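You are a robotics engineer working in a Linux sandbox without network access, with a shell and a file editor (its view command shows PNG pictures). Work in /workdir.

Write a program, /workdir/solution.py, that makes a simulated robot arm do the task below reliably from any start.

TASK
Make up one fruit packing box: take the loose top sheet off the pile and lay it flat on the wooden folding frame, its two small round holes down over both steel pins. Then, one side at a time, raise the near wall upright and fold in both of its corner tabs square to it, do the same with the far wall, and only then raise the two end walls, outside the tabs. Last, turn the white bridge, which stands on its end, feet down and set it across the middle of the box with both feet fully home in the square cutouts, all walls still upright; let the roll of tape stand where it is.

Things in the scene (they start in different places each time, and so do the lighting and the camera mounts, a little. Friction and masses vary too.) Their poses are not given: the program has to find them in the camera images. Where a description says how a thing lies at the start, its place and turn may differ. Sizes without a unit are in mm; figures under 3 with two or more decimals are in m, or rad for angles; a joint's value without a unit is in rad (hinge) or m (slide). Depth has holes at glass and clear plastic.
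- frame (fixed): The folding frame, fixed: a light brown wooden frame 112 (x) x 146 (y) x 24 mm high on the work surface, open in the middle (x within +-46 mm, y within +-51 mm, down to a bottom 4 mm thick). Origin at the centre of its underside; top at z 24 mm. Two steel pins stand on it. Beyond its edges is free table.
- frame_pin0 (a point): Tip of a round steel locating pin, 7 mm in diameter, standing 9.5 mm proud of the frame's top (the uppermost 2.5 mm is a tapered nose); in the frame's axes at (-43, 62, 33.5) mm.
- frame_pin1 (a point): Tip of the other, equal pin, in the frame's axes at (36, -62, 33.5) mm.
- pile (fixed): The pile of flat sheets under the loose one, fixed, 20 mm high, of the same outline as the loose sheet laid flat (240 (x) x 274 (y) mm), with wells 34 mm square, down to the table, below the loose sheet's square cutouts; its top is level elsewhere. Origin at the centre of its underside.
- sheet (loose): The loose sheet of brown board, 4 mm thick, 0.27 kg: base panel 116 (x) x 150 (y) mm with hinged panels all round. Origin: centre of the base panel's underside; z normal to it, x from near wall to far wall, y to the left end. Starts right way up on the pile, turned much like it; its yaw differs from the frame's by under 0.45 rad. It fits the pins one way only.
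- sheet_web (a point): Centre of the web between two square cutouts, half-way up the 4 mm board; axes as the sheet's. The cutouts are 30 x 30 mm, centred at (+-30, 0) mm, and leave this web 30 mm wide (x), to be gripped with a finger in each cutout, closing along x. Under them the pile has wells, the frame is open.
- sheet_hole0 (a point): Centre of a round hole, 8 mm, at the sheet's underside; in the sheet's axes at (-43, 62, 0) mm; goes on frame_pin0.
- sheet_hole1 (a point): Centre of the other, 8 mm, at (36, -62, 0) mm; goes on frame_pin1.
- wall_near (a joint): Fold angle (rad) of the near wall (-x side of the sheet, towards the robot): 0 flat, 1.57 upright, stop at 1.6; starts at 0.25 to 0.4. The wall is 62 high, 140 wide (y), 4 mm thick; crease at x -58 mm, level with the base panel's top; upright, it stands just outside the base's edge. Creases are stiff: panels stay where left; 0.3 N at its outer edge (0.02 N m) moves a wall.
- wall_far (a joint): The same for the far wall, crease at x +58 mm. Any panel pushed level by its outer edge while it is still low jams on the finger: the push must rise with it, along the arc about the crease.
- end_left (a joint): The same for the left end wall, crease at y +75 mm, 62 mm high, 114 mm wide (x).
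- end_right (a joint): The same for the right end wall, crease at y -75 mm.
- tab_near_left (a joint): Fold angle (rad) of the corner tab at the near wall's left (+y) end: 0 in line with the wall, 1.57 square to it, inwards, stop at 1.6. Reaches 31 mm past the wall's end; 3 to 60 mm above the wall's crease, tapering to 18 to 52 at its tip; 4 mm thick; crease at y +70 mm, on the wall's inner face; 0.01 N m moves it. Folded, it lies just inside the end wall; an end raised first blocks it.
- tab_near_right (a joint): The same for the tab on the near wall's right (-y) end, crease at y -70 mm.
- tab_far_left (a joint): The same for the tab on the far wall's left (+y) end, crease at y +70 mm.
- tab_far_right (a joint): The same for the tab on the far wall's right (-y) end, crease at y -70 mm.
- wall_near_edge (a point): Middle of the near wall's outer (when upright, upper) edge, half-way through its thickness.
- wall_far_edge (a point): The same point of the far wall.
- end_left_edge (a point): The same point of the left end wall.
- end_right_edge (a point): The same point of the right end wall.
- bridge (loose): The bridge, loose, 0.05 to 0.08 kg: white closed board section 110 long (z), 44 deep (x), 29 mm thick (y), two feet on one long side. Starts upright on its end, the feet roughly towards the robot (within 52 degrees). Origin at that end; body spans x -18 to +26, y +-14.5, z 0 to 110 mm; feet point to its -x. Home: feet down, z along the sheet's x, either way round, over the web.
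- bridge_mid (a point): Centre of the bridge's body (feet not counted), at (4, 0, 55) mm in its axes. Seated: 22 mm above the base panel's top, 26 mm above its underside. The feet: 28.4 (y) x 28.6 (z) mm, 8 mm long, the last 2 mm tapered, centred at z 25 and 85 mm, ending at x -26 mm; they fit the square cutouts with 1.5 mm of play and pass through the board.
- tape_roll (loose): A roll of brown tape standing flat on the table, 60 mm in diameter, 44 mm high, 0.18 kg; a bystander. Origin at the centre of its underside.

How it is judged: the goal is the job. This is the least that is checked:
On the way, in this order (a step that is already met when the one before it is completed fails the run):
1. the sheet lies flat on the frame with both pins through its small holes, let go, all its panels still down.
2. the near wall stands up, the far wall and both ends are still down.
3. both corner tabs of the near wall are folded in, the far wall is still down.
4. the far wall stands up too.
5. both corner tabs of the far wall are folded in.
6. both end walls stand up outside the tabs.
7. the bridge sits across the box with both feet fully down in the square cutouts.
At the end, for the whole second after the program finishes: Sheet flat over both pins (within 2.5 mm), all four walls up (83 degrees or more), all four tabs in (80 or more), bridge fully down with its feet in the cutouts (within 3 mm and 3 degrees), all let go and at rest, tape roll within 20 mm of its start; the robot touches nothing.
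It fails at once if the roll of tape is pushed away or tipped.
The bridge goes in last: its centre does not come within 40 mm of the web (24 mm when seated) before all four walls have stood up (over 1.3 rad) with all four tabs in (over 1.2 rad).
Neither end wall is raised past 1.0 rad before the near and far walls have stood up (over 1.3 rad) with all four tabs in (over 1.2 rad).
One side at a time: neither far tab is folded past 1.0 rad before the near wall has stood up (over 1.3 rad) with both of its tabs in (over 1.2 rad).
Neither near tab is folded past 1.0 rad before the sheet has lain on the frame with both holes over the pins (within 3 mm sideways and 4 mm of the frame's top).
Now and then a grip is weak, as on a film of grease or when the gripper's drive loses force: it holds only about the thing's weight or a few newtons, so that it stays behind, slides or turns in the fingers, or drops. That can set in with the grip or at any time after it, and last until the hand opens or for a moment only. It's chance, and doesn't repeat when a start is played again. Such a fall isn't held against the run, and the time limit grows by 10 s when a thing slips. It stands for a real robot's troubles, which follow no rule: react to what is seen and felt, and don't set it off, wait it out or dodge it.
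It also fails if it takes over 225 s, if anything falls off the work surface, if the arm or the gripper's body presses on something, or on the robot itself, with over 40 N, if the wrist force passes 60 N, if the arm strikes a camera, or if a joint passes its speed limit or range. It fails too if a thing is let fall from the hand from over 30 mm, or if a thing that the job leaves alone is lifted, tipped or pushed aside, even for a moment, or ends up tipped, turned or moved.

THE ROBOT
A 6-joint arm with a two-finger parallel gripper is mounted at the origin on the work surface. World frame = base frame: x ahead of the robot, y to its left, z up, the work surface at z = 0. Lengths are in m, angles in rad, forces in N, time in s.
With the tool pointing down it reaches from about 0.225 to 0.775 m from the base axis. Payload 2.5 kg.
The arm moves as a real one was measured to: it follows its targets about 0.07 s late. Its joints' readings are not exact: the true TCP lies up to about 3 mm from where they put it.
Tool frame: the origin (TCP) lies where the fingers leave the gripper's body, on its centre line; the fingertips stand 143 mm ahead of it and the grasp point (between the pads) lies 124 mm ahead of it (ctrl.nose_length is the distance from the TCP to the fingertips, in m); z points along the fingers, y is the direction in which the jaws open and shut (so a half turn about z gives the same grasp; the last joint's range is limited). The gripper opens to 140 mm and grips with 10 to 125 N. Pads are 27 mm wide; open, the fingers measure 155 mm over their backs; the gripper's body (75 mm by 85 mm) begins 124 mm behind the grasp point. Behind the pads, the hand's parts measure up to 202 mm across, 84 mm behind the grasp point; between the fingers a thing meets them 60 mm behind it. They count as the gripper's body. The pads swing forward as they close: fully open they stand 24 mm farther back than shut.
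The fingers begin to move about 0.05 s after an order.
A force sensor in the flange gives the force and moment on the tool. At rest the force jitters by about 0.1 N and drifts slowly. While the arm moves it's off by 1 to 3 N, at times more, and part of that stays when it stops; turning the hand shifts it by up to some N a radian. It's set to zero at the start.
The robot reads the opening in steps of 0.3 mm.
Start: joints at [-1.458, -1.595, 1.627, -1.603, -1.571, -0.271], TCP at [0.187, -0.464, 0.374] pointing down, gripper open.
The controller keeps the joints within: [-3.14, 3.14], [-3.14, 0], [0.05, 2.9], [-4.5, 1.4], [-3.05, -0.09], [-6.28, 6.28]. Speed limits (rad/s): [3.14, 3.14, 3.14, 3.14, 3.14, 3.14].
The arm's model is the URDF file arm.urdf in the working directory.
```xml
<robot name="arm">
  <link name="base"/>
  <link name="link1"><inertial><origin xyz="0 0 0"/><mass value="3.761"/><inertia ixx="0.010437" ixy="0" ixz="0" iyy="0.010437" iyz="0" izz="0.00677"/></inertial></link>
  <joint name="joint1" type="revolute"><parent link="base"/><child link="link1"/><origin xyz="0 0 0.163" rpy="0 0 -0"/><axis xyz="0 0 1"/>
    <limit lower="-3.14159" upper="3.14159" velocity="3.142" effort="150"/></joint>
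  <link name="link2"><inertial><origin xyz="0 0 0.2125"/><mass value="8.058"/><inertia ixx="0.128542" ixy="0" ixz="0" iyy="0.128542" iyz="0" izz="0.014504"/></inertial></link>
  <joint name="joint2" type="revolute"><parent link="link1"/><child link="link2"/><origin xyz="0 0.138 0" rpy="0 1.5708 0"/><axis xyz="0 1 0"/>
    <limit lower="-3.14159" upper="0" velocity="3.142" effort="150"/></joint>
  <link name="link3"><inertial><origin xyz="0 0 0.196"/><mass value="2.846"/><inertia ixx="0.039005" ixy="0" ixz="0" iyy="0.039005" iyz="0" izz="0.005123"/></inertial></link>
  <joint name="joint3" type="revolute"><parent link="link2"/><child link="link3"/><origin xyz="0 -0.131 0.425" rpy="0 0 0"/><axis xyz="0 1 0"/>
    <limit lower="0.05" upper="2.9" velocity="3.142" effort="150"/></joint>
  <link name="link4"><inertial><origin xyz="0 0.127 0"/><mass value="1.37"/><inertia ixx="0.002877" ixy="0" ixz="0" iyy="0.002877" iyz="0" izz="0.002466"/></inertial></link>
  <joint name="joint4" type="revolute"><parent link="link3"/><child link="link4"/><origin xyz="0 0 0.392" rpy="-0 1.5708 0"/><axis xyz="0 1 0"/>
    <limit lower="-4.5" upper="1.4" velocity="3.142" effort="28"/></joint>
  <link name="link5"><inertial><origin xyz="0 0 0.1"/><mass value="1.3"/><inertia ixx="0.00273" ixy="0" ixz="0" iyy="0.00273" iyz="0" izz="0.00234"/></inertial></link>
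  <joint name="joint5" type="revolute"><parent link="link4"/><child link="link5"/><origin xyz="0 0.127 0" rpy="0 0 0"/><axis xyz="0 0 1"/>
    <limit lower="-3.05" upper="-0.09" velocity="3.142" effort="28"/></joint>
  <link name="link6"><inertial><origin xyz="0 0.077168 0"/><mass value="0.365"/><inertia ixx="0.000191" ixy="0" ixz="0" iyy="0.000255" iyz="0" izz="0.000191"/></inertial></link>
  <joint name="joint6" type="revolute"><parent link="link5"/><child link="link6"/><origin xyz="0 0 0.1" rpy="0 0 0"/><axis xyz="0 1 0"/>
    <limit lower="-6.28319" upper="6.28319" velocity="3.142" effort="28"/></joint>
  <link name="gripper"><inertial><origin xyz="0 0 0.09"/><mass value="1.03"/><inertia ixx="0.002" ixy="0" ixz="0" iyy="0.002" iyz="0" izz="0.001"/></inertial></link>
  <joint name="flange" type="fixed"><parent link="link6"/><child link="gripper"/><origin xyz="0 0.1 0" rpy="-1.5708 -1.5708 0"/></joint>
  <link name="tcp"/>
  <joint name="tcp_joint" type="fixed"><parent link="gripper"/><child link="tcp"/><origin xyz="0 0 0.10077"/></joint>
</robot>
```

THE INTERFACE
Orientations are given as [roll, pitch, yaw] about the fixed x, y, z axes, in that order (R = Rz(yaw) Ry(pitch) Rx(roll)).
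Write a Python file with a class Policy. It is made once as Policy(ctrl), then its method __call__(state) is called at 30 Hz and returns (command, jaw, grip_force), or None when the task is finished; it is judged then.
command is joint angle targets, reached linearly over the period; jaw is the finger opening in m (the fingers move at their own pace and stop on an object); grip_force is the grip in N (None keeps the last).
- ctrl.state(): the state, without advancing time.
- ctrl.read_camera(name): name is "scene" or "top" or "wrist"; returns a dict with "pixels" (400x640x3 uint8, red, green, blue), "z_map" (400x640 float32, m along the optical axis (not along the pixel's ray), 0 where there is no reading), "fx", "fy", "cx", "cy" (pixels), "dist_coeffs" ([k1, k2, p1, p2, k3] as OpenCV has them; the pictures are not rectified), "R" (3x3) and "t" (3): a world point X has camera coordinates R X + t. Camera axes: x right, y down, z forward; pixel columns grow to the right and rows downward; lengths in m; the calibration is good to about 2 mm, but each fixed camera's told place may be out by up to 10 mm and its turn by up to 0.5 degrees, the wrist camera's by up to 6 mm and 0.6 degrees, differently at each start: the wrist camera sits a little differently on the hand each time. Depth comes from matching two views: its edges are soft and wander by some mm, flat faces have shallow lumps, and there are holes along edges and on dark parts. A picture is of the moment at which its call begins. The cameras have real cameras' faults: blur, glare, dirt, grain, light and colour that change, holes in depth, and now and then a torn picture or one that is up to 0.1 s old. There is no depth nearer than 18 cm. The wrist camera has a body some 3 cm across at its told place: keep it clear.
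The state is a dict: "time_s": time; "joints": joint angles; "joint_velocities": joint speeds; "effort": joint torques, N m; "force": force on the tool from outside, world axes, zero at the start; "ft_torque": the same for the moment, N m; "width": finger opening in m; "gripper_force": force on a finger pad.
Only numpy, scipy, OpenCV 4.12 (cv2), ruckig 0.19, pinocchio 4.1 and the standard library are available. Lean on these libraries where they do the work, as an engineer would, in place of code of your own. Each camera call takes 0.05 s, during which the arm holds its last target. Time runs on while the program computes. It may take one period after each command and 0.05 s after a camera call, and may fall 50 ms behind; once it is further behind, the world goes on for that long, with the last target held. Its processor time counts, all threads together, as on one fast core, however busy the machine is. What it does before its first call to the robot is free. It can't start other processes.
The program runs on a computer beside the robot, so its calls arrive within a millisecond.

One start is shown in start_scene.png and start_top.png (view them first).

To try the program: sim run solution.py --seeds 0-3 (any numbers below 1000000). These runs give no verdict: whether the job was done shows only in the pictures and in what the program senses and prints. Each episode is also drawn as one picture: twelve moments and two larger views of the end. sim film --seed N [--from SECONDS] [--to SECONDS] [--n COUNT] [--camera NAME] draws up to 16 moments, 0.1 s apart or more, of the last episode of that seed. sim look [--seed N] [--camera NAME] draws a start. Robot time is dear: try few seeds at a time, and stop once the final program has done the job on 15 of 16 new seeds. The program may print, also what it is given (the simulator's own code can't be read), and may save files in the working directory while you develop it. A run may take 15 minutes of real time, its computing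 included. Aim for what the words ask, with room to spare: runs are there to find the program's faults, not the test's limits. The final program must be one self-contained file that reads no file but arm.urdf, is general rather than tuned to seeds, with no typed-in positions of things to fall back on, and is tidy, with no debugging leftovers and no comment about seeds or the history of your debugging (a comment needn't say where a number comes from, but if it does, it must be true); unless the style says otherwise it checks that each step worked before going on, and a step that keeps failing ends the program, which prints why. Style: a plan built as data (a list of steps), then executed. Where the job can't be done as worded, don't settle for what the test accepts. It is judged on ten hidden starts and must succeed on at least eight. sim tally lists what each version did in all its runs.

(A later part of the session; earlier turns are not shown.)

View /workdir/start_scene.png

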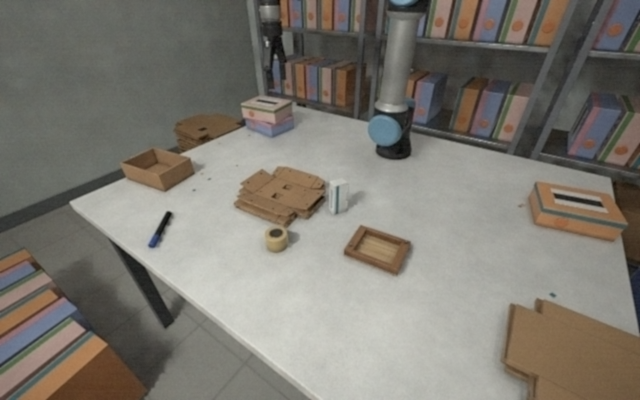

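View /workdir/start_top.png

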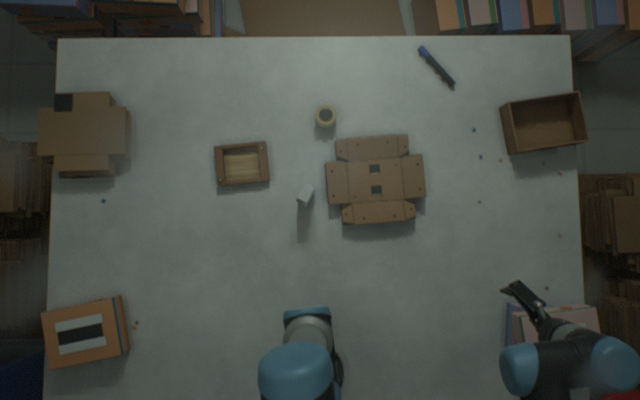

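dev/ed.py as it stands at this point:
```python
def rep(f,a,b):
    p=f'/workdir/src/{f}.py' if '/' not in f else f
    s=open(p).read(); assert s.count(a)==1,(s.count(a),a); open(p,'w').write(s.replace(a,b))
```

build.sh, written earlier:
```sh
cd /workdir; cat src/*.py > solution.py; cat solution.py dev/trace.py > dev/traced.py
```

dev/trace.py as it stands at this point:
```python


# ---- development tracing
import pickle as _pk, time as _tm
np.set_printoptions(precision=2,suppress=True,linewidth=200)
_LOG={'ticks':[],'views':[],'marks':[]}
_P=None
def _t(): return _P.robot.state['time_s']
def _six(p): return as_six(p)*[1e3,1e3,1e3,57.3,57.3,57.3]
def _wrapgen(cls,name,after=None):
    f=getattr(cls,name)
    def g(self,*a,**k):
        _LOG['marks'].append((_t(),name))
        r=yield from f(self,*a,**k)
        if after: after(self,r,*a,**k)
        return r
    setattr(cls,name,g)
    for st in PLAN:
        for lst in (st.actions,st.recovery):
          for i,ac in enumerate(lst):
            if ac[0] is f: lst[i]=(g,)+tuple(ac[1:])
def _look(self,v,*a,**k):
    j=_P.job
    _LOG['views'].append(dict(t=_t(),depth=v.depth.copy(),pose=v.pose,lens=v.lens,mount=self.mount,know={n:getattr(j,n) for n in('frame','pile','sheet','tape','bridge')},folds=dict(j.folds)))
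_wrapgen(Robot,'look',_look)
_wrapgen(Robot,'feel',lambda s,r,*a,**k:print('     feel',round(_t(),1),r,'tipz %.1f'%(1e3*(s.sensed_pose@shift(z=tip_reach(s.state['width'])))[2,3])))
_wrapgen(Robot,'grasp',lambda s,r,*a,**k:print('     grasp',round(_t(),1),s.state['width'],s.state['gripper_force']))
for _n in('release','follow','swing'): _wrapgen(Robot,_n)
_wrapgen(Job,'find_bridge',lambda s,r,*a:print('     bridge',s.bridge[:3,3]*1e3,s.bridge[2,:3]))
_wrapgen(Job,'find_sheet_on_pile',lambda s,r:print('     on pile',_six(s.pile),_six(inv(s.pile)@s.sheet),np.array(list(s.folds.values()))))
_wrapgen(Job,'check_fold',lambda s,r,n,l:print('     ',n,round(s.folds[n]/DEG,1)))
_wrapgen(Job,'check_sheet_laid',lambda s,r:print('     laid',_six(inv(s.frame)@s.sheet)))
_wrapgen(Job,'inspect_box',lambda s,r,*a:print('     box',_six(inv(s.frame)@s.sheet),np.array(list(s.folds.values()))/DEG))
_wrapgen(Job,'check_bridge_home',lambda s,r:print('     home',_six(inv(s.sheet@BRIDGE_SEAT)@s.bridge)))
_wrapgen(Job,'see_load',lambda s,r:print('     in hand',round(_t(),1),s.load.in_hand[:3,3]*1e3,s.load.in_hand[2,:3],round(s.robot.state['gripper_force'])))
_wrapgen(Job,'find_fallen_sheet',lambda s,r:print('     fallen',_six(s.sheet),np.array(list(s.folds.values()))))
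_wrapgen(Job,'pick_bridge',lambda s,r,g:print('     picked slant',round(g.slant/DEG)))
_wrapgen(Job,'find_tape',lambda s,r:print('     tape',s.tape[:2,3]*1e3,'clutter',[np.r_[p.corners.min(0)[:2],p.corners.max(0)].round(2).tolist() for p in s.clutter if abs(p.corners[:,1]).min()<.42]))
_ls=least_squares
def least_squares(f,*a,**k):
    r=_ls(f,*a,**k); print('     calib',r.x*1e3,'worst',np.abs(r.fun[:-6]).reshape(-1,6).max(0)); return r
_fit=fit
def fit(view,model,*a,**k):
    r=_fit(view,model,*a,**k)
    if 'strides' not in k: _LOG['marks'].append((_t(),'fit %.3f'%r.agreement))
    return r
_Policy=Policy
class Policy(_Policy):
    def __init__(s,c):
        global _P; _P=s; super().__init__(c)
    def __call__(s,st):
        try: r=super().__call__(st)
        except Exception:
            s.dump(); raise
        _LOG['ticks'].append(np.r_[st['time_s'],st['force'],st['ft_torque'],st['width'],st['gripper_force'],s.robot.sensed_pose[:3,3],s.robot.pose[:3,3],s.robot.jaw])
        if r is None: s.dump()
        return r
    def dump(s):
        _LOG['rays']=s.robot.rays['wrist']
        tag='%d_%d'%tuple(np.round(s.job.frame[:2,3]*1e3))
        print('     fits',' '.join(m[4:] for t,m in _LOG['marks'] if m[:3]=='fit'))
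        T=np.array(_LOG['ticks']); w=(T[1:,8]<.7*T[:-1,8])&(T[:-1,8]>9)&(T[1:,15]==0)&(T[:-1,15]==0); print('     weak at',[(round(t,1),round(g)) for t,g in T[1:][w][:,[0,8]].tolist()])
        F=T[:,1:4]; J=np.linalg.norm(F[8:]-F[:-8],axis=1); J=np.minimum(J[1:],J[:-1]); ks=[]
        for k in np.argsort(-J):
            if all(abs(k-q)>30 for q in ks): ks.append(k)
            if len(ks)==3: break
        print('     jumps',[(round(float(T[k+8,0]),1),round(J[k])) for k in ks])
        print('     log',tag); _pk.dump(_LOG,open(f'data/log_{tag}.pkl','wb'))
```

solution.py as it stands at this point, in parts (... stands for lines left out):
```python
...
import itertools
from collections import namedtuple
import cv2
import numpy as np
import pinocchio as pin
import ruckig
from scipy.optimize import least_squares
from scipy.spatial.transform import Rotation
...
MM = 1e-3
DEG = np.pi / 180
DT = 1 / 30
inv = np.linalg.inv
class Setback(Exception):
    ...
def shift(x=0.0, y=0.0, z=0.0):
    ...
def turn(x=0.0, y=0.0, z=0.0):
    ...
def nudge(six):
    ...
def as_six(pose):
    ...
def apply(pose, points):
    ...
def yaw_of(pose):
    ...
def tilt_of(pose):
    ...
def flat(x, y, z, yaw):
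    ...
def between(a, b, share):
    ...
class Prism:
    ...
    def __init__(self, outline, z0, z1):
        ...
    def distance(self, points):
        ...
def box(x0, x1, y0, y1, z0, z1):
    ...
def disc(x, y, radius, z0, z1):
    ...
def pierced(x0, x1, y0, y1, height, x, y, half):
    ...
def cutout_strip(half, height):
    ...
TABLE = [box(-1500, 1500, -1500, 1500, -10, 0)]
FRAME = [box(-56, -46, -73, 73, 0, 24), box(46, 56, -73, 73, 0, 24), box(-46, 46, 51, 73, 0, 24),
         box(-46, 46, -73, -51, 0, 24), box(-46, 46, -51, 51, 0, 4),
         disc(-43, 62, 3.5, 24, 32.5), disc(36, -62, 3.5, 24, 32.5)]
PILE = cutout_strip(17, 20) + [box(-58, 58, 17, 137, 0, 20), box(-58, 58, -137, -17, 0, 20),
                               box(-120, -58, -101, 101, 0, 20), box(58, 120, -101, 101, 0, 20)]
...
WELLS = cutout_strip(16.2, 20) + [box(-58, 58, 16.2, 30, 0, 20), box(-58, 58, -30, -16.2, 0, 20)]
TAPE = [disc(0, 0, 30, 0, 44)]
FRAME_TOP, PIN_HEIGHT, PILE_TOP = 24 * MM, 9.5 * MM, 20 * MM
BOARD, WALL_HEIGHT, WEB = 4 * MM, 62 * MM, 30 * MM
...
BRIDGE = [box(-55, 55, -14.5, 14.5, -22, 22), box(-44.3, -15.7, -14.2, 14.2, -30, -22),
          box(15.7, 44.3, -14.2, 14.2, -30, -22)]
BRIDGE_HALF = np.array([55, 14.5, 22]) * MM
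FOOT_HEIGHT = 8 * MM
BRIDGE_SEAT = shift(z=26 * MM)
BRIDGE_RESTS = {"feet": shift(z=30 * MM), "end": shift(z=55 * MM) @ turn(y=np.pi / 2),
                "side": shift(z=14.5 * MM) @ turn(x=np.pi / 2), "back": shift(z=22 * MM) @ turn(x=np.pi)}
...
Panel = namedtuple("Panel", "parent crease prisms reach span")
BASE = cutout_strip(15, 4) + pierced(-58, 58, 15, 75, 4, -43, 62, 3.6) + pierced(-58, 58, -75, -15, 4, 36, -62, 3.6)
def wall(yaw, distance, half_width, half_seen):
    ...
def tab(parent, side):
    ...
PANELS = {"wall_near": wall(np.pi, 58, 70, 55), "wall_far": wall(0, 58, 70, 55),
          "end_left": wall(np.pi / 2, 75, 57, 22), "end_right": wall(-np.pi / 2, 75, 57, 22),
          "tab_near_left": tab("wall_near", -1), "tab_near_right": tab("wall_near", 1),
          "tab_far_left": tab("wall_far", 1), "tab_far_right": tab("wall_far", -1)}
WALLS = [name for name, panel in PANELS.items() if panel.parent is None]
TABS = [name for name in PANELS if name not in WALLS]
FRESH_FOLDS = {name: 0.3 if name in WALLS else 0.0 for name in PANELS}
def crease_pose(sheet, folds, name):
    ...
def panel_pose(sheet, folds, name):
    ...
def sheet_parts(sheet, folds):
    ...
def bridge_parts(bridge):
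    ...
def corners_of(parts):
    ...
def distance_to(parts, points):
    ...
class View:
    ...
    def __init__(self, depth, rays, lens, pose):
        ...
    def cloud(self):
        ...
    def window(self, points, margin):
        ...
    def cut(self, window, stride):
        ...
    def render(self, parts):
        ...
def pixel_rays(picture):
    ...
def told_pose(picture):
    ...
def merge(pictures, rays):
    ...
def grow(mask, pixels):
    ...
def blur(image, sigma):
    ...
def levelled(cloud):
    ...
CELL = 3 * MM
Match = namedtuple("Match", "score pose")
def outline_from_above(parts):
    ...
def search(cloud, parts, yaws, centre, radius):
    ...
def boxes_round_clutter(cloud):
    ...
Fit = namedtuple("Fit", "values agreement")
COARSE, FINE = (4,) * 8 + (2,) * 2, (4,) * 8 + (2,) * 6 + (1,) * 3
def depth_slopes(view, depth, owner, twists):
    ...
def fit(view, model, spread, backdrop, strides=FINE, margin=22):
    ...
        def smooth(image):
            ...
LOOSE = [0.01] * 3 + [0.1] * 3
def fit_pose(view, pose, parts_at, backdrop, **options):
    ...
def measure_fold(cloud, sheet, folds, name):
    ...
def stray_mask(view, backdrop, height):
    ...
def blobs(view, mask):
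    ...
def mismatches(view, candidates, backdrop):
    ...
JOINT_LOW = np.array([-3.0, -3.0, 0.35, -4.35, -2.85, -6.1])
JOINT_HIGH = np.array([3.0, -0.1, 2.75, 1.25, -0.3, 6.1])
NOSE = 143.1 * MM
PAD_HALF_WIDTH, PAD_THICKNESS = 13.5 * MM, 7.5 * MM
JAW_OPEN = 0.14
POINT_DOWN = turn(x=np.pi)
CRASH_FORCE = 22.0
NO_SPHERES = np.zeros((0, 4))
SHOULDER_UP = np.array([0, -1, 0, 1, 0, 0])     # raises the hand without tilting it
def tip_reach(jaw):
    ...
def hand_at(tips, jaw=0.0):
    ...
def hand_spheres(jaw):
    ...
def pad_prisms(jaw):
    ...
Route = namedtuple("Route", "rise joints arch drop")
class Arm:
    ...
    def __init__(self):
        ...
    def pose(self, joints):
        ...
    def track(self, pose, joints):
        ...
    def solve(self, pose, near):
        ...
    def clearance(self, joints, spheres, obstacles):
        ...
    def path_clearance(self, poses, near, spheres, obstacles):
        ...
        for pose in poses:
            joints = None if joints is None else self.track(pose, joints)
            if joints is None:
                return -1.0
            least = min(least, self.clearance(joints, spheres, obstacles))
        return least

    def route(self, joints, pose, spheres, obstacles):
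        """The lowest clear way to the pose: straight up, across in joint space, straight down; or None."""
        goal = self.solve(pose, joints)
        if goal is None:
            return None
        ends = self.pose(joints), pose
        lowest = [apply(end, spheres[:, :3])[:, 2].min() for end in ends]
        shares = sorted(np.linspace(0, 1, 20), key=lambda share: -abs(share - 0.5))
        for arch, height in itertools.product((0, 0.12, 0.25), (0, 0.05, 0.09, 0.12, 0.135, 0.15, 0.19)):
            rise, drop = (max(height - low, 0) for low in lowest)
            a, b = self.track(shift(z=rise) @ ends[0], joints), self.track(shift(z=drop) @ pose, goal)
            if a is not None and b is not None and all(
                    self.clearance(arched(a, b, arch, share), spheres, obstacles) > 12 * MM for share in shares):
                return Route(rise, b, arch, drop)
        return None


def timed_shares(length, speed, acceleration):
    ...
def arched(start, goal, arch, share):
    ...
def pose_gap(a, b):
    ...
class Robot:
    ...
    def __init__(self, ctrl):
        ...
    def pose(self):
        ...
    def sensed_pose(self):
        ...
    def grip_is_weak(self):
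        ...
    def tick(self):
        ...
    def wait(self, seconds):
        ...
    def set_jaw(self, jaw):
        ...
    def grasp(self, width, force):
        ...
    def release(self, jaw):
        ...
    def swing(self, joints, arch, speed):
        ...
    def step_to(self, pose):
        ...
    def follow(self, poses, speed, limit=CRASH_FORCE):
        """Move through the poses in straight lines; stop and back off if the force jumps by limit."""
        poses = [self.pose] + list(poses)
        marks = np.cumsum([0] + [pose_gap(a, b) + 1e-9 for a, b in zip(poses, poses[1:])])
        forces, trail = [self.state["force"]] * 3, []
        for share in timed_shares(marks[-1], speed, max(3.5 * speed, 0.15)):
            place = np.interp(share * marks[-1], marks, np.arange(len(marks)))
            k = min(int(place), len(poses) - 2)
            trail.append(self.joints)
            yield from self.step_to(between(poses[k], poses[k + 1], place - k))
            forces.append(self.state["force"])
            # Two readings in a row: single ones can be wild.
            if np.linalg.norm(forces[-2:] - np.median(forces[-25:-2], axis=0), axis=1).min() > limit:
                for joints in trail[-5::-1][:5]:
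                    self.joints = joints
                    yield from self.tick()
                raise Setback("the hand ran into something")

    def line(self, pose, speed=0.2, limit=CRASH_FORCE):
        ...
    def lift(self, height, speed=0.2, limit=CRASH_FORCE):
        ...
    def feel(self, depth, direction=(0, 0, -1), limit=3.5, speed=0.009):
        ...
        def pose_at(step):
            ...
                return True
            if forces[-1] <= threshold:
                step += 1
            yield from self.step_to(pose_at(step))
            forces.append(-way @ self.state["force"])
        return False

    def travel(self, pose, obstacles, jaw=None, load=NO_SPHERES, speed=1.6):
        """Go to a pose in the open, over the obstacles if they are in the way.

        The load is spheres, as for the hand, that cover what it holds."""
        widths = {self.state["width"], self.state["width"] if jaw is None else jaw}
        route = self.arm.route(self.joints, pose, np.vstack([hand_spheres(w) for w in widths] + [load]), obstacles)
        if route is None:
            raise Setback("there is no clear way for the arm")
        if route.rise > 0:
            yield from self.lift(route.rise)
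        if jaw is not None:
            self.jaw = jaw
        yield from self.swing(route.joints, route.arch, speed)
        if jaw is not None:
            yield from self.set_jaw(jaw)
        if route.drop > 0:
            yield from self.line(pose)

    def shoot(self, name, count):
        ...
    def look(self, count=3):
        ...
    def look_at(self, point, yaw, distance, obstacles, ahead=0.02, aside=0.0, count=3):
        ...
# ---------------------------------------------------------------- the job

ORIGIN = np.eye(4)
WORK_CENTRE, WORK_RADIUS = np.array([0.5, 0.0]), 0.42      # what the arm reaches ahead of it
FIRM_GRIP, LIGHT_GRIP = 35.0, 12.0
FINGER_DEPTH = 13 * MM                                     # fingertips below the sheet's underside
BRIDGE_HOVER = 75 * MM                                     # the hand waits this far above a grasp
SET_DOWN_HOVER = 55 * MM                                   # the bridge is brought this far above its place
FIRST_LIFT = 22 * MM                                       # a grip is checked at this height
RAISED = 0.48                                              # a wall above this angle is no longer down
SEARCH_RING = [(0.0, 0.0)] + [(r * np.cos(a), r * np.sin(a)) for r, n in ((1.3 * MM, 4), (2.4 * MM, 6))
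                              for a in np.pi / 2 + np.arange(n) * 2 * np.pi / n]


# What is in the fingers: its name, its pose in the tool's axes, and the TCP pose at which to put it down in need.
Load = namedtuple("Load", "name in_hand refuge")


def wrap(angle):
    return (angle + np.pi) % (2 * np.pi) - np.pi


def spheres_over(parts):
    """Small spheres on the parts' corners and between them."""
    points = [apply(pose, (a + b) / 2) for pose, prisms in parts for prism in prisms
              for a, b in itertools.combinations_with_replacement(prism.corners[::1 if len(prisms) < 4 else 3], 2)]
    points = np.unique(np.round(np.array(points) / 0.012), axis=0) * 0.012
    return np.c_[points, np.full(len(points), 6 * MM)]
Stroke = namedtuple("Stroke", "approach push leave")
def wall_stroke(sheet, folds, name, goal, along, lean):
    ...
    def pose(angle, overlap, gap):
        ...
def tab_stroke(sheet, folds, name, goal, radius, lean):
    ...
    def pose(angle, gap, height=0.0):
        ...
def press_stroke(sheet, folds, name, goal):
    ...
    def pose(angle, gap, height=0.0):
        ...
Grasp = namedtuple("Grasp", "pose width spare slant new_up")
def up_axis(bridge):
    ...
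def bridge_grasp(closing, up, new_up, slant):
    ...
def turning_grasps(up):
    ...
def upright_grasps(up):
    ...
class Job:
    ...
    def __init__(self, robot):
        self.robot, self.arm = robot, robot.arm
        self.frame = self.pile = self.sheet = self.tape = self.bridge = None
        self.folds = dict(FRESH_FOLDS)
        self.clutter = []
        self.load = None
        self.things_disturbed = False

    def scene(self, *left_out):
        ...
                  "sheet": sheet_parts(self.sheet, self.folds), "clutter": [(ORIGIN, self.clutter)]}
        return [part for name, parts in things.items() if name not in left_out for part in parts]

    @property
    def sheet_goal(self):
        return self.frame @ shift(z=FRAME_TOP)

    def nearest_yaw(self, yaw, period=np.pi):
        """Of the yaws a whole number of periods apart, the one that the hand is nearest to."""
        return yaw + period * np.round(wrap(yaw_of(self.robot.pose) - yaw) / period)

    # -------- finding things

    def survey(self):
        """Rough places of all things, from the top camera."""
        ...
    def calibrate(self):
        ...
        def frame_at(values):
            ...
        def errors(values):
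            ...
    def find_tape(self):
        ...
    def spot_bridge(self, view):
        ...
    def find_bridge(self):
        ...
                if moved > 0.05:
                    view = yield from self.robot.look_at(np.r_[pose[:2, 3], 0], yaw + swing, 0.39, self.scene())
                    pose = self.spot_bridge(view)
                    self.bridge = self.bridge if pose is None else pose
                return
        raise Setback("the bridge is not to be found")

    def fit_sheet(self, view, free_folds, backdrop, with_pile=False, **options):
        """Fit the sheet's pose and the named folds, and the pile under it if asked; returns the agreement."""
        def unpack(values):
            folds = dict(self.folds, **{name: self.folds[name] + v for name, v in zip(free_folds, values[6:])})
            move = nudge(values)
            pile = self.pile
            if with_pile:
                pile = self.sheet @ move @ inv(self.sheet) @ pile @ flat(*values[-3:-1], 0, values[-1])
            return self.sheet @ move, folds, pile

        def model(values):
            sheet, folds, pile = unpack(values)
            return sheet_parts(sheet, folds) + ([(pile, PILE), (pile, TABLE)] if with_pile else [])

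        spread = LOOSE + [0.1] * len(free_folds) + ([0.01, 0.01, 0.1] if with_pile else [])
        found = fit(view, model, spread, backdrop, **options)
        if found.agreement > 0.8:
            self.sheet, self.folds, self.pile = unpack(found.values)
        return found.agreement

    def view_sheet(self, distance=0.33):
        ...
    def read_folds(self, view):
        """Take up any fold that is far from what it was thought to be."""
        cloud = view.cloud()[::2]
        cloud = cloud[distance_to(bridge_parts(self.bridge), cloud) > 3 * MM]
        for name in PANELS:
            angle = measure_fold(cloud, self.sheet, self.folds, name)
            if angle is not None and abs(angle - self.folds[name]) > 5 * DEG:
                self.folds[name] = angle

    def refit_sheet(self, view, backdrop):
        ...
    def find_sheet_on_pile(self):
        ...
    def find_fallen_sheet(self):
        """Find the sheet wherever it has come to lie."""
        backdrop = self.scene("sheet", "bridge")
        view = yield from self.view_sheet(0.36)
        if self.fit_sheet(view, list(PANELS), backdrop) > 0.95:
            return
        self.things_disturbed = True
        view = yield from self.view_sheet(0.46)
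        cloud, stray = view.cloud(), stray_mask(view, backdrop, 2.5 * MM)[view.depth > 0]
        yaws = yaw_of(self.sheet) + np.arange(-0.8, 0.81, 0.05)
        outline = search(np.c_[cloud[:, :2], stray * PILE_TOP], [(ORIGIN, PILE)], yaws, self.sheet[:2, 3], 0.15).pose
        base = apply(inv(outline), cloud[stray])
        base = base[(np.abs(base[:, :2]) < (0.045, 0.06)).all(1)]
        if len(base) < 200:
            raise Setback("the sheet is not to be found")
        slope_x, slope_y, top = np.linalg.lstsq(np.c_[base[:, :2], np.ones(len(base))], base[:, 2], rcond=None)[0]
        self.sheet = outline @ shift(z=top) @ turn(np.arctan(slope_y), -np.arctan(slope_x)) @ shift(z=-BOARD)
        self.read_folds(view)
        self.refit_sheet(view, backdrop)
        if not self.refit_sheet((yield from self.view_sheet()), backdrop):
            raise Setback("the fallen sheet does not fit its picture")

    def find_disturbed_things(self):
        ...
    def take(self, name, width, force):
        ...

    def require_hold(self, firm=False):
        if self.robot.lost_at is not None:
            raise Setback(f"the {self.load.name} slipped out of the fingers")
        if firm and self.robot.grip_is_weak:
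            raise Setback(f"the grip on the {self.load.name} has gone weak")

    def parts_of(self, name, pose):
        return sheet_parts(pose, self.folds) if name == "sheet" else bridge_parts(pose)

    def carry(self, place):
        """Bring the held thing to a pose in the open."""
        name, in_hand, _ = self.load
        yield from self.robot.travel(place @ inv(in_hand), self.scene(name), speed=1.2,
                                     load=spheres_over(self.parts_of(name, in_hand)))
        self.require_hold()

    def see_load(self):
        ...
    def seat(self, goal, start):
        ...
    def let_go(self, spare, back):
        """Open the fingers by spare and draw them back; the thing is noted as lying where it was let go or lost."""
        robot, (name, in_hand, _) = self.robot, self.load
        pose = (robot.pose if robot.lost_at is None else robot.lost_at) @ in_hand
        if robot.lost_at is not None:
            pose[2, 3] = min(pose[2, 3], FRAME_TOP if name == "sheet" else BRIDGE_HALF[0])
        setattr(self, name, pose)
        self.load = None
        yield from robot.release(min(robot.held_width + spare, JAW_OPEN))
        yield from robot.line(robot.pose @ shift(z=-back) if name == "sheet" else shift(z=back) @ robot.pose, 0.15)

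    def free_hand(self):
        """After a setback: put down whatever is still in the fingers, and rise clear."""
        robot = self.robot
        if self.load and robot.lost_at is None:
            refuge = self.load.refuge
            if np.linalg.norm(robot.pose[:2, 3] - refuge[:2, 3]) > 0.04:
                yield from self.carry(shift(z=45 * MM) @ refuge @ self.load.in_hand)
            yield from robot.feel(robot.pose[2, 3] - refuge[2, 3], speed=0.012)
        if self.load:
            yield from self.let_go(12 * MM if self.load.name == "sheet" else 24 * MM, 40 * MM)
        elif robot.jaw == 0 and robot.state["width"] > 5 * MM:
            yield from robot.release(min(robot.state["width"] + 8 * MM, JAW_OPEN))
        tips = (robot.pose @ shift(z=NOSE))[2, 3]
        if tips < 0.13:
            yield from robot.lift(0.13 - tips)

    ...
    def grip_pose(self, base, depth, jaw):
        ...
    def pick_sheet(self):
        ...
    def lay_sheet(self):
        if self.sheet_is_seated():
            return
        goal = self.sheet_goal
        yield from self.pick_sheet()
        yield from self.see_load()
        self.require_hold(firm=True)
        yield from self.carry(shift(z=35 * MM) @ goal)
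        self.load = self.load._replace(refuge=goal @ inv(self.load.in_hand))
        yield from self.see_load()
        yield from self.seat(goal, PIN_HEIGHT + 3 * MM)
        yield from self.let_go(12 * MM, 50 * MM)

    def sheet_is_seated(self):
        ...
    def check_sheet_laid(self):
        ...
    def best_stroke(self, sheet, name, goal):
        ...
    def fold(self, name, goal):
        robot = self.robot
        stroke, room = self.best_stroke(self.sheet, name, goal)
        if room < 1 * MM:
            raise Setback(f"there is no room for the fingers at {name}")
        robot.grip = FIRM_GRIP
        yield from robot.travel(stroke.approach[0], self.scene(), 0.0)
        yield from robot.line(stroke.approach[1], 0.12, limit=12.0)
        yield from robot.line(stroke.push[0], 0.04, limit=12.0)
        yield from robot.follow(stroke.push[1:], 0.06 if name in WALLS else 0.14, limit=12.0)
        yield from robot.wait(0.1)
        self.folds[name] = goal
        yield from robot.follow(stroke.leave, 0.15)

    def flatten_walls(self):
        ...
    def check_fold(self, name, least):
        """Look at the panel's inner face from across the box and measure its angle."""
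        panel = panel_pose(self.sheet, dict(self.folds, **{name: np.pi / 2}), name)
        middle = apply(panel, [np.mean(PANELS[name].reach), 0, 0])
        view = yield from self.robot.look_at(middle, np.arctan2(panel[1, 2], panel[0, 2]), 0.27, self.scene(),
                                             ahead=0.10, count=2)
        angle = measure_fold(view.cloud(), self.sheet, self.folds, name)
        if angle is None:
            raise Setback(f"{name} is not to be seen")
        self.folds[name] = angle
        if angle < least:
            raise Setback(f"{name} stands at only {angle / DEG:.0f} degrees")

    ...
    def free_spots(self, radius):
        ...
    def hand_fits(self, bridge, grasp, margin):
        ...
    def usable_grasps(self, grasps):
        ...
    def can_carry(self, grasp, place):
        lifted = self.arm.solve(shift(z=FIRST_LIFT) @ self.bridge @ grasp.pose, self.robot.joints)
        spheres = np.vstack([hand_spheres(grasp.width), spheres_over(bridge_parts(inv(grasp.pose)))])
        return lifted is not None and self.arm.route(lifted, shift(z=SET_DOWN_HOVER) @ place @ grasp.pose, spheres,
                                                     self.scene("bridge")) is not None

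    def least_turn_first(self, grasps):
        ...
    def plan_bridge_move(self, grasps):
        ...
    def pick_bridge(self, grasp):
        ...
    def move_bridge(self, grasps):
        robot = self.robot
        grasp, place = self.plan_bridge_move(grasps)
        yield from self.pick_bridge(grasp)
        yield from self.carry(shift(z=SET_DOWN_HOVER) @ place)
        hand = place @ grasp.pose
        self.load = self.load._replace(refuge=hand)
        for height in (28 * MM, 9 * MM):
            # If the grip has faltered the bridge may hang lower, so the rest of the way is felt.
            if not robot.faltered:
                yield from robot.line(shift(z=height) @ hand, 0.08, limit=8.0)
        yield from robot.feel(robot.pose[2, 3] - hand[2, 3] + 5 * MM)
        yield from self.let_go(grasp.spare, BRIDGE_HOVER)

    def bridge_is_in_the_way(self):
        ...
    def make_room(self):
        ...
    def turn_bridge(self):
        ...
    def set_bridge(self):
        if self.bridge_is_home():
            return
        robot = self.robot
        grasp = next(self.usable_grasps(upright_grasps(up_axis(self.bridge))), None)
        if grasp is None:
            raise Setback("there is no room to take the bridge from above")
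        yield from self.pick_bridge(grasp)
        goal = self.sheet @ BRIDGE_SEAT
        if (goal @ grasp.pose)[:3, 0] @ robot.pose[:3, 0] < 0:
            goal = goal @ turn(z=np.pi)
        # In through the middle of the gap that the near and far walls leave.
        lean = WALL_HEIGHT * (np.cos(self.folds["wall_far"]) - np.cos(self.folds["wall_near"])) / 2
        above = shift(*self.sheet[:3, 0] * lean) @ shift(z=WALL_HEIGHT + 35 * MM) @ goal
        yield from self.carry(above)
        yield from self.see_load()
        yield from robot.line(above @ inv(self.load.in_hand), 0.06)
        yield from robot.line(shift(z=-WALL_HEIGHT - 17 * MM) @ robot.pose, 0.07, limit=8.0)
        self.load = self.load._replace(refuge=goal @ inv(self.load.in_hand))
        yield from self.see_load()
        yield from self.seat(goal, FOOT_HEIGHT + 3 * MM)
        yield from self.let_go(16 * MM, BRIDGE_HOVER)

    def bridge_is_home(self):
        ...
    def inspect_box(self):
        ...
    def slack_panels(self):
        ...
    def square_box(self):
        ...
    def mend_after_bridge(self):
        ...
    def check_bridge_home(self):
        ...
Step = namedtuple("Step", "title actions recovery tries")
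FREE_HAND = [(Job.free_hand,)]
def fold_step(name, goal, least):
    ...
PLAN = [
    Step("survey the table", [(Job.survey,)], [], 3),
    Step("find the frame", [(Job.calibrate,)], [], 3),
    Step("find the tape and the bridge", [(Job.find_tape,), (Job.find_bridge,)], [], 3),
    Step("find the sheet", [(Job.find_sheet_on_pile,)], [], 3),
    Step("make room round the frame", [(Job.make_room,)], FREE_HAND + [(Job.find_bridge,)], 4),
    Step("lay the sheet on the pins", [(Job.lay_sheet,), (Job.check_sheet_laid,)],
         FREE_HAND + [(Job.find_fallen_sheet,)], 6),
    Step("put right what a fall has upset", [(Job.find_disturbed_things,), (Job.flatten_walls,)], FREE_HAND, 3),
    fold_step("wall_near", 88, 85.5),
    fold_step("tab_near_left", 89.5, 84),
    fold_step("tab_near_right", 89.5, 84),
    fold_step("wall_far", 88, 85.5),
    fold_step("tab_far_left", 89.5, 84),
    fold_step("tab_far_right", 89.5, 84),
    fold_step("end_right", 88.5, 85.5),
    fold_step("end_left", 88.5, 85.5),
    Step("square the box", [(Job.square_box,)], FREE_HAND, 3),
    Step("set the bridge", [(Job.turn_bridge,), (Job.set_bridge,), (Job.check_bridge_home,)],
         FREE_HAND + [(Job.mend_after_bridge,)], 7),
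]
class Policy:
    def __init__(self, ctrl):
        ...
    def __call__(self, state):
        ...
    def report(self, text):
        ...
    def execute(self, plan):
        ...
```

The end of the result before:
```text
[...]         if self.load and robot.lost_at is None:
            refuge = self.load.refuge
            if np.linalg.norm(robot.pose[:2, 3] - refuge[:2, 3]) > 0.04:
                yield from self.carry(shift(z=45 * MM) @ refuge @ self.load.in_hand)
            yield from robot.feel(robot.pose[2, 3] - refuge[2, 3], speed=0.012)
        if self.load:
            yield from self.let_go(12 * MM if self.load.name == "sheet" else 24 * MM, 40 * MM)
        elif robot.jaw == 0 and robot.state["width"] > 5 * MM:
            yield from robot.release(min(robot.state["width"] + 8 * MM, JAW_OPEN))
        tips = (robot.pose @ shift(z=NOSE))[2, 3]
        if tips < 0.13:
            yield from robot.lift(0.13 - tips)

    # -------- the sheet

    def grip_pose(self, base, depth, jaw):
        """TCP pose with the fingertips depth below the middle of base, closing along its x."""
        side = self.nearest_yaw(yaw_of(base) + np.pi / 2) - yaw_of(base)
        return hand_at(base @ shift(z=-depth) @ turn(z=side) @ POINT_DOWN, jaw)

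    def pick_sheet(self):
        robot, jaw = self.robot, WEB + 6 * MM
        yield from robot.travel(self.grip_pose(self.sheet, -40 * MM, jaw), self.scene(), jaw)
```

```bash
cd /workdir; sim film --seed 16 --from 117.9 --to 119.1 --n 8 --camera scene
```

View /workdir/pics/film_25_16.png

```text
picture: /workdir/pics/part_2_16.png
```

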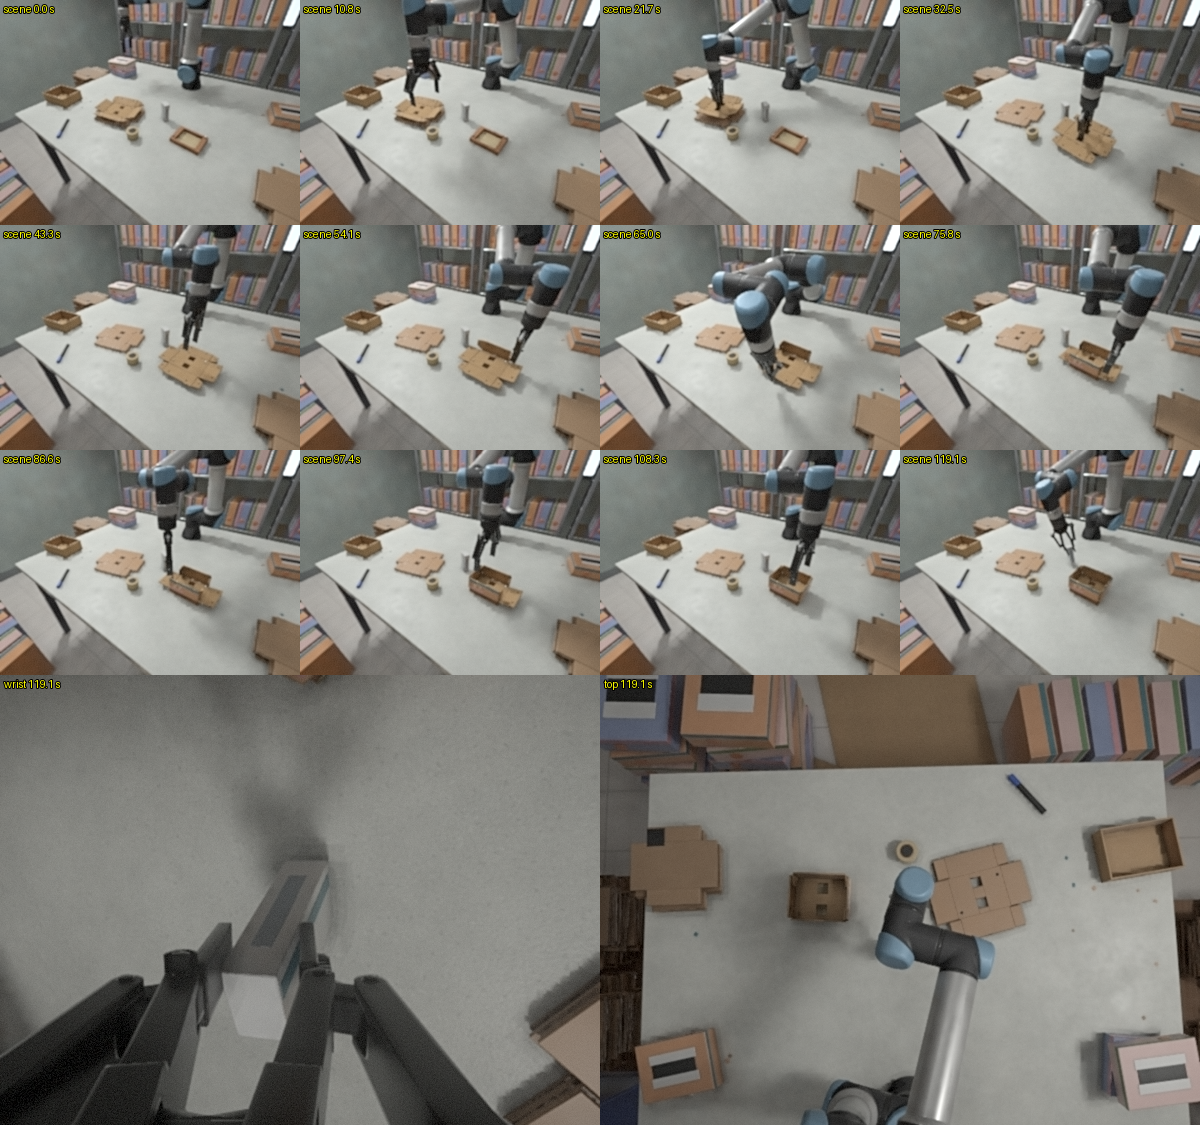

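```bash
cd /workdir; python3 - <<'E'
import sys,re; sys.path.insert(0,'dev')
from ed import rep
rep('40_robot','''    def route(self, joints, pose, spheres, obstacles):
        """The lowest clear way to the pose: straight up, across in joint space, straight down; or None."""''','''    def route(self, joints, pose, spheres, obstacles, floor=0.0):
        """The lowest clear way to the pose, or None: straight up to at least the height floor,
        across in joint space, and straight down."""''')
rep('40_robot','''        for arch, height in itertools.product((0, 0.12, 0.25), (0, 0.05, 0.09, 0.12, 0.135, 0.15, 0.19)):''','''        heights = [floor] + [height for height in (0.05, 0.09, 0.12, 0.135, 0.15, 0.19) if height > floor]
        for arch, height in itertools.product((0, 0.12, 0.25), heights):''')
rep('40_robot','load=NO_SPHERES, speed=1.6):','load=NO_SPHERES, floor=0.0, speed=1.6):')
rep('40_robot','''        route = self.arm.route(self.joints, pose, np.vstack([hand_spheres(w) for w in widths] + [load]), obstacles)''','''        spheres = np.vstack([hand_spheres(width) for width in widths] + [load])
        route = self.arm.route(self.joints, pose, spheres, obstacles, floor)''')
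rep('40_robot','''        """Move through the poses in straight lines; stop and back off if the force jumps by limit."""''','''        """Move through the poses in straight lines.  Back off if the force jumps by limit,
        and stop if the grip gives way while a thing is being lowered."""''')
rep('40_robot','''        for share in timed_shares(marks[-1], speed, max(3.5 * speed, 0.15)):
''','''        lowering, was_weak = self.held_width and poses[-1][2, 3] < poses[0][2, 3] - 3 * MM, self.grip_is_weak
        for share in timed_shares(marks[-1], speed, max(3.5 * speed, 0.15)):
            if lowering and (self.lost_at is not None or (self.grip_is_weak and not was_weak)):
                raise Setback("the grip gave way")
''')
rep('50_job','''SET_DOWN_HOVER = 55 * MM                                   # the bridge is brought this far above its place
''','''CARRY_HEIGHT = 90 * MM                                     # a load that slides cannot wedge against the table
''')
rep('50_job','''        yield from self.robot.travel(place @ inv(in_hand), self.scene(name), speed=1.2,
                                     load=spheres_over(self.parts_of(name, in_hand)))''','''        yield from self.robot.travel(place @ inv(in_hand), self.scene(name), floor=CARRY_HEIGHT, speed=1.2,
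                                     load=spheres_over(self.parts_of(name, in_hand)))''')
rep('50_job','self.carry(shift(z=45 * MM) @ refuge','self.carry(shift(z=CARRY_HEIGHT) @ refuge')
rep('50_job','''        return lifted is not None and self.arm.route(lifted, shift(z=SET_DOWN_HOVER) @ place @ grasp.pose, spheres,
                                                     self.scene("bridge")) is not None''','''        hover = shift(z=CARRY_HEIGHT) @ place @ grasp.pose
        return lifted is not None and bool(self.arm.route(lifted, hover, spheres, self.scene("bridge"), CARRY_HEIGHT))''')
rep('50_job','''        yield from self.carry(shift(z=SET_DOWN_HOVER) @ place)
        hand = place @ grasp.pose
        self.load = self.load._replace(refuge=hand)
        for height in (28 * MM, 9 * MM):
            # If the grip has faltered the bridge may hang lower, so the rest of the way is felt.
            if not robot.faltered:
                yield from robot.line(shift(z=height) @ hand, 0.08, limit=8.0)
        yield from robot.feel(robot.pose[2, 3] - hand[2, 3] + 5 * MM)
''','''        self.aim_for(place)
        yield from self.carry(shift(z=CARRY_HEIGHT) @ place)
        hand = self.load.refuge
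        # If the grip has faltered the bridge may hang lower, so then the whole way down is felt.
        if not robot.faltered:
            yield from robot.line(shift(z=9 * MM) @ hand, 0.08, limit=8.0)
        yield from robot.feel(robot.pose[2, 3] - hand[2, 3] + 5 * MM, speed=0.011)
''')
rep('50_job','''    def parts_of(''','''    def aim_for(self, place):
        """From now on a setback puts the held thing down at this place, not where it came from."""
        self.load = self.load._replace(refuge=place @ inv(self.load.in_hand))

    def parts_of(''')
rep('50_job','''        yield from self.carry(shift(z=35 * MM) @ goal)
        self.load = self.load._replace(refuge=goal @ inv(self.load.in_hand))
''','''        self.aim_for(goal)
        yield from self.carry(shift(z=35 * MM) @ goal)
''')
rep('50_job','''        yield from robot.line(above @ inv(self.load.in_hand), 0.06)
''','''        yield from robot.line(above @ inv(self.load.in_hand), 0.06)
        self.aim_for(goal)
''')
rep('50_job','''        self.load = self.load._replace(refuge=goal @ inv(self.load.in_hand))
''','')
rep('50_job','''        if robot.lost_at is not None:
            pose[2, 3] =''','''        if robot.lost_at is not None:
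            self.things_disturbed |= name == "sheet" and pose[2, 3] > 0.06
            pose[2, 3] =''')
rep('50_job','''        self.things_disturbed = True
''','')
# make up a shortfall on a second try
rep('50_job','''        self.clutter = []
''','''        self.shortfalls = dict.fromkeys(PANELS, 0.0)
        self.clutter = []
''')
rep('50_job','''self.best_stroke(self.sheet, name, goal)
''','''self.best_stroke(self.sheet, name, goal + self.shortfalls[name])
''')
rep('50_job','''        self.folds[name] = angle
        if angle < least:
''','''        short, self.folds[name] = self.folds[name] - angle, angle
        if angle < least:
            # A near miss is made up for by pushing further the next time.
            if short < 10 * DEG:
                self.shortfalls[name] = min(self.shortfalls[name] + 0.7 * short, 7 * DEG)
''')
rep('50_job','''    def nearest_yaw(self, yaw, period=np.pi):
        """Of the yaws a whole number of periods apart, the one that the hand is nearest to."""
        return yaw + period * np.round(wrap(yaw_of(self.robot.pose) - yaw) / period)''','''    def nearest_yaw(self, yaw):
        """That yaw or its opposite, whichever the hand is nearer to."""
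        return yaw if np.cos(yaw_of(self.robot.pose) - yaw) > 0 else yaw + np.pi''')
rep('50_job','''def wrap(angle):
    return (angle + np.pi) % (2 * np.pi) - np.pi


''','')
rep('50_job','with_pile=False, **options):','with_pile=False):')
rep('50_job','fit(view, model, spread, backdrop, **options)','fit(view, model, spread, backdrop)')
rep('/workdir/dev/trace.py',"_ls=least","""_search=search
def search(*a):
    m=_search(*a); _LOG.setdefault('sc',[]).append(round(float(m.score),2)); return m
_ls=least""")
rep('/workdir/dev/trace.py',"print('     log',tag)","print('     scores',_LOG['sc']); print('     log',tag)")
E
sh build.sh; export OMP_NUM_THREADS=1; rm data/mock*; for a in "0 50 0" "200 250 0" "300 350 0" "160 210 1"; do python3 dev/mock.py $a > "data/mock_${a// /_}.txt" 2>&1 & done; wait; cat data/mock_* | awk '/try|stopp|Err/ || $5>3 || $9<6'; cat data/mock_* | wc -l;  cat data/mock_*_0.txt | grep -o '\[[0-9, ]*\] $' | sort | uniq -c; (cat dev/traced.py dev/inject.py; echo 'DROPS={2:.3,4:.6}') > dev/drop.py; sim run dev/drop.py --seeds 16,17 | cut -c1-170 | grep -vE 'fold|wall_|tab_|end_'
```

```text
205 t 114 cpu 5.9 v 2.28 tape 22 [0, 30, 0] 
304 t 112 cpu 3.4 v 2.28 tape 33 [30, 0] 
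200
      3 [0, 30, 0] 
      1 [0, 38, 0] 
     10 [0, 45, 0] 
     14 [23, 0] 
     22 [30, 0] 
     23 [38, 0] 
     77 [45, 0] 
seed 16: ran (130.97 s, 5.83 s of it while the program computed)
  peaks (forces smoothed over 0.04 s; joint_speed as a share of its limit): {'wrist_N': 54.62, 'joint_speed': 0.72}
  printed:
       0.6 s  survey the table: done
         calib [-0.31 -3.69  2.66  3.04 -1.87 -6.41 -1.1   4.15  0.84 -5.41  7.28] worst [0.71 1.02 0.9  0.29 0.21 1.9 ]
       8.9 s  find the frame: done
         tape [694.71  -7.75] clutter []
         bridge [487.33  51.42  55.16] [-1.   -0.02 -0.01]
      12.3 s  find the tape and the bridge: done
         on pile [ 574.09 -206.67   -0.34   -0.2    -0.26   13.16] [ 5.85 -5.94 20.   -0.    0.   -2.1 ] [ 0.35  0.39  0.4   0.35  0.    0.03  0.   -0.03]
      14.5 s  find the sheet: done
      14.5 s  make room round the frame: done
         feel 18.1 True tipz 20.9
         feel 20.4 False tipz 6.8
         grasp 20.8 0.02929 12.493039816617966
         in hand 22.2 [ -1.12  -0.03 129.32] [ 0. -0. -1.] 36
         in hand 26.1 [ -1.09  -0.06 129.33] [ 0. -0. -1.] 36
         feel 29.0 True tipz 11.0
         laid [ 0.27 -0.5  23.97 -0.04 -0.08 -0.12]
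      31.1 s  lay the sheet on the pins: done
      31.1 s  put right what a fall has upset: done
         box [ 0.43 -0.21 24.32  0.02 -0.03 -0.17] [87.67 87.69 88.38 88.28 87.73 88.26 87.59 88.3 ]
      98.5 s  square the box: done
         bridge [487.46  51.84  55.36] [-1.   -0.01 -0.  ]
         grasp 104.3 0.02813 34.791614413261414
         picked slant 45
         INJECT 106.4 [0.51 0.07 0.23]
         feel 111.7 True tipz 77.1
         bridge [468.82  25.84  30.15] [0.   0.01 1.  ]
         grasp 117.5 0.02784 34.54873502254486
         picked slant 0
         in hand 121.7 [ -0.1   -0.05 133.55] [ 0. -0. -1.] 34
         in hand 124.1 [  0.     0.   133.59] [ 0.  0. -1.] 34
         feel 126.4 True tipz 41.5
         box [ 0.43 -0.2  24.33  0.01 -0.01 -0.17] [87.58 87.76 88.32 88.31 87.55 88.25 87.57 88.27]
         home [  0.26   0.14   0.16  -0.02  -0.23 179.95]
     129.3 s  set the bridge: done
         fits 0.997 0.996 0.997 0.997 0.978 0.972 0.988 0.988 0.674 0.972 0.962 0.977 0.987 0.974 0.981 0.988 0.987 0.987 0.991
         weak at [(106.4, 0), (106.9, 15)]
         jumps [(106.7, 56), (28.8, 11), (126.2, 10)]
         scores [0.08, 0.11, 0.14, 0.11, 0.07, 0.1, 0.08, 0.08, 0.06]
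         log 568_233
seed 17: ran (122.36 s, 6.21 s of it while the program computed)
  peaks (forces smoothed over 0.04 s; joint_speed as a share of its limit): {'wrist_N': 15.82, 'joint_speed': 0.72}
  printed:
       0.6 s  survey the table: done
         calib [-0.02  2.16  5.44 -0.19 -3.67 -6.64 -1.21 -3.3  -2.76 -4.5   4.7 ] worst [0.76 1.04 1.21 0.38 0.3  1.08]
       8.2 s  find the frame: done
         tape [644.77  11.8 ] clutter []
         bridge [507.14 -20.8   54.96] [-1.    0.01 -0.  ]
      11.3 s  find the tape and the bridge: done
         on pile [525.65 268.16  -0.06   0.03  -0.29   4.86] [-8.89 -4.86 20.   -0.    0.   -2.95] [0.4  0.37 0.25 0.33 0.   0.03 0.   0.01]
      13.7 s  find the sheet: done
      13.7 s  make room round the frame: done
         feel 17.3 True tipz 21.0
         feel 19.7 False tipz 6.9
         grasp 20.0 0.02958 11.315912492573261
         in hand 21.4 [ -1.01   0.03 129.25] [ 0. -0. -1.] 36
         in hand 25.5 [ -1.04  -0.03 129.26] [ 0. -0. -1.] 36
         feel 28.4 True tipz 10.9
         laid [ 0.07 -0.45 23.92 -0.02 -0.02 -0.22]
      30.5 s  lay the sheet on the pins: done
      30.5 s  put right what a fall has upset: done
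         box [ 0.   -0.15 23.73 -0.01 -0.04 -0.22] [87.68 87.61 88.72 88.2  88.04 88.43 89.03 86.75]
      92.0 s  square the box: done
         bridge [506.4  -20.95  54.79] [-1.   -0.01 -0.01]
         grasp 97.6 0.02813 34.25144612789154
         picked slant 45
         INJECT 100.3 [ 0.56 -0.01  0.23]
     101.7 s  set the bridge, try 1: the grip gave way
         bridge [481.69  -6.    29.76] [ 0. -0.  1.]
         grasp 109.2 0.02784 34.791467785835266
         picked slant 0
         in hand 113.0 [  0.36   0.15 133.26] [-0.   -0.02 -1.  ] 35
         in hand 115.6 [  0.44   0.29 133.27] [-0.   -0.02 -1.  ] 35
         feel 117.8 True tipz 41.5
         box [-0.03 -0.26 23.8  -0.03 -0.05 -0.17] [87.79 87.54 88.6  88.33 87.34 88.74 88.9  87.64]
         home [ 0.15 -0.37  0.12 -0.02 -0.02 -0.13]
     120.7 s  set the bridge: done
         fits 0.998 0.996 0.996 0.997 0.978 0.975 0.989 0.988 0.639 0.970 0.960 0.980 0.992 0.974 0.978 0.977 0.987 0.987 0.984 0.988
         weak at [(100.4, 0)]
         jumps [(20.2, 18), (28.2, 9), (117.6, 9)]
         scores [0.09, 0.12, 0.15, 0.1, 0.06, 0.09, 0.08, 0.07, 0.05]
         log 576_-215
seed 16 drawn, picture: /workdir/pics/film_27_16.png
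seed 17 drawn, picture: /workdir/pics/film_27_17.png
2 run
```

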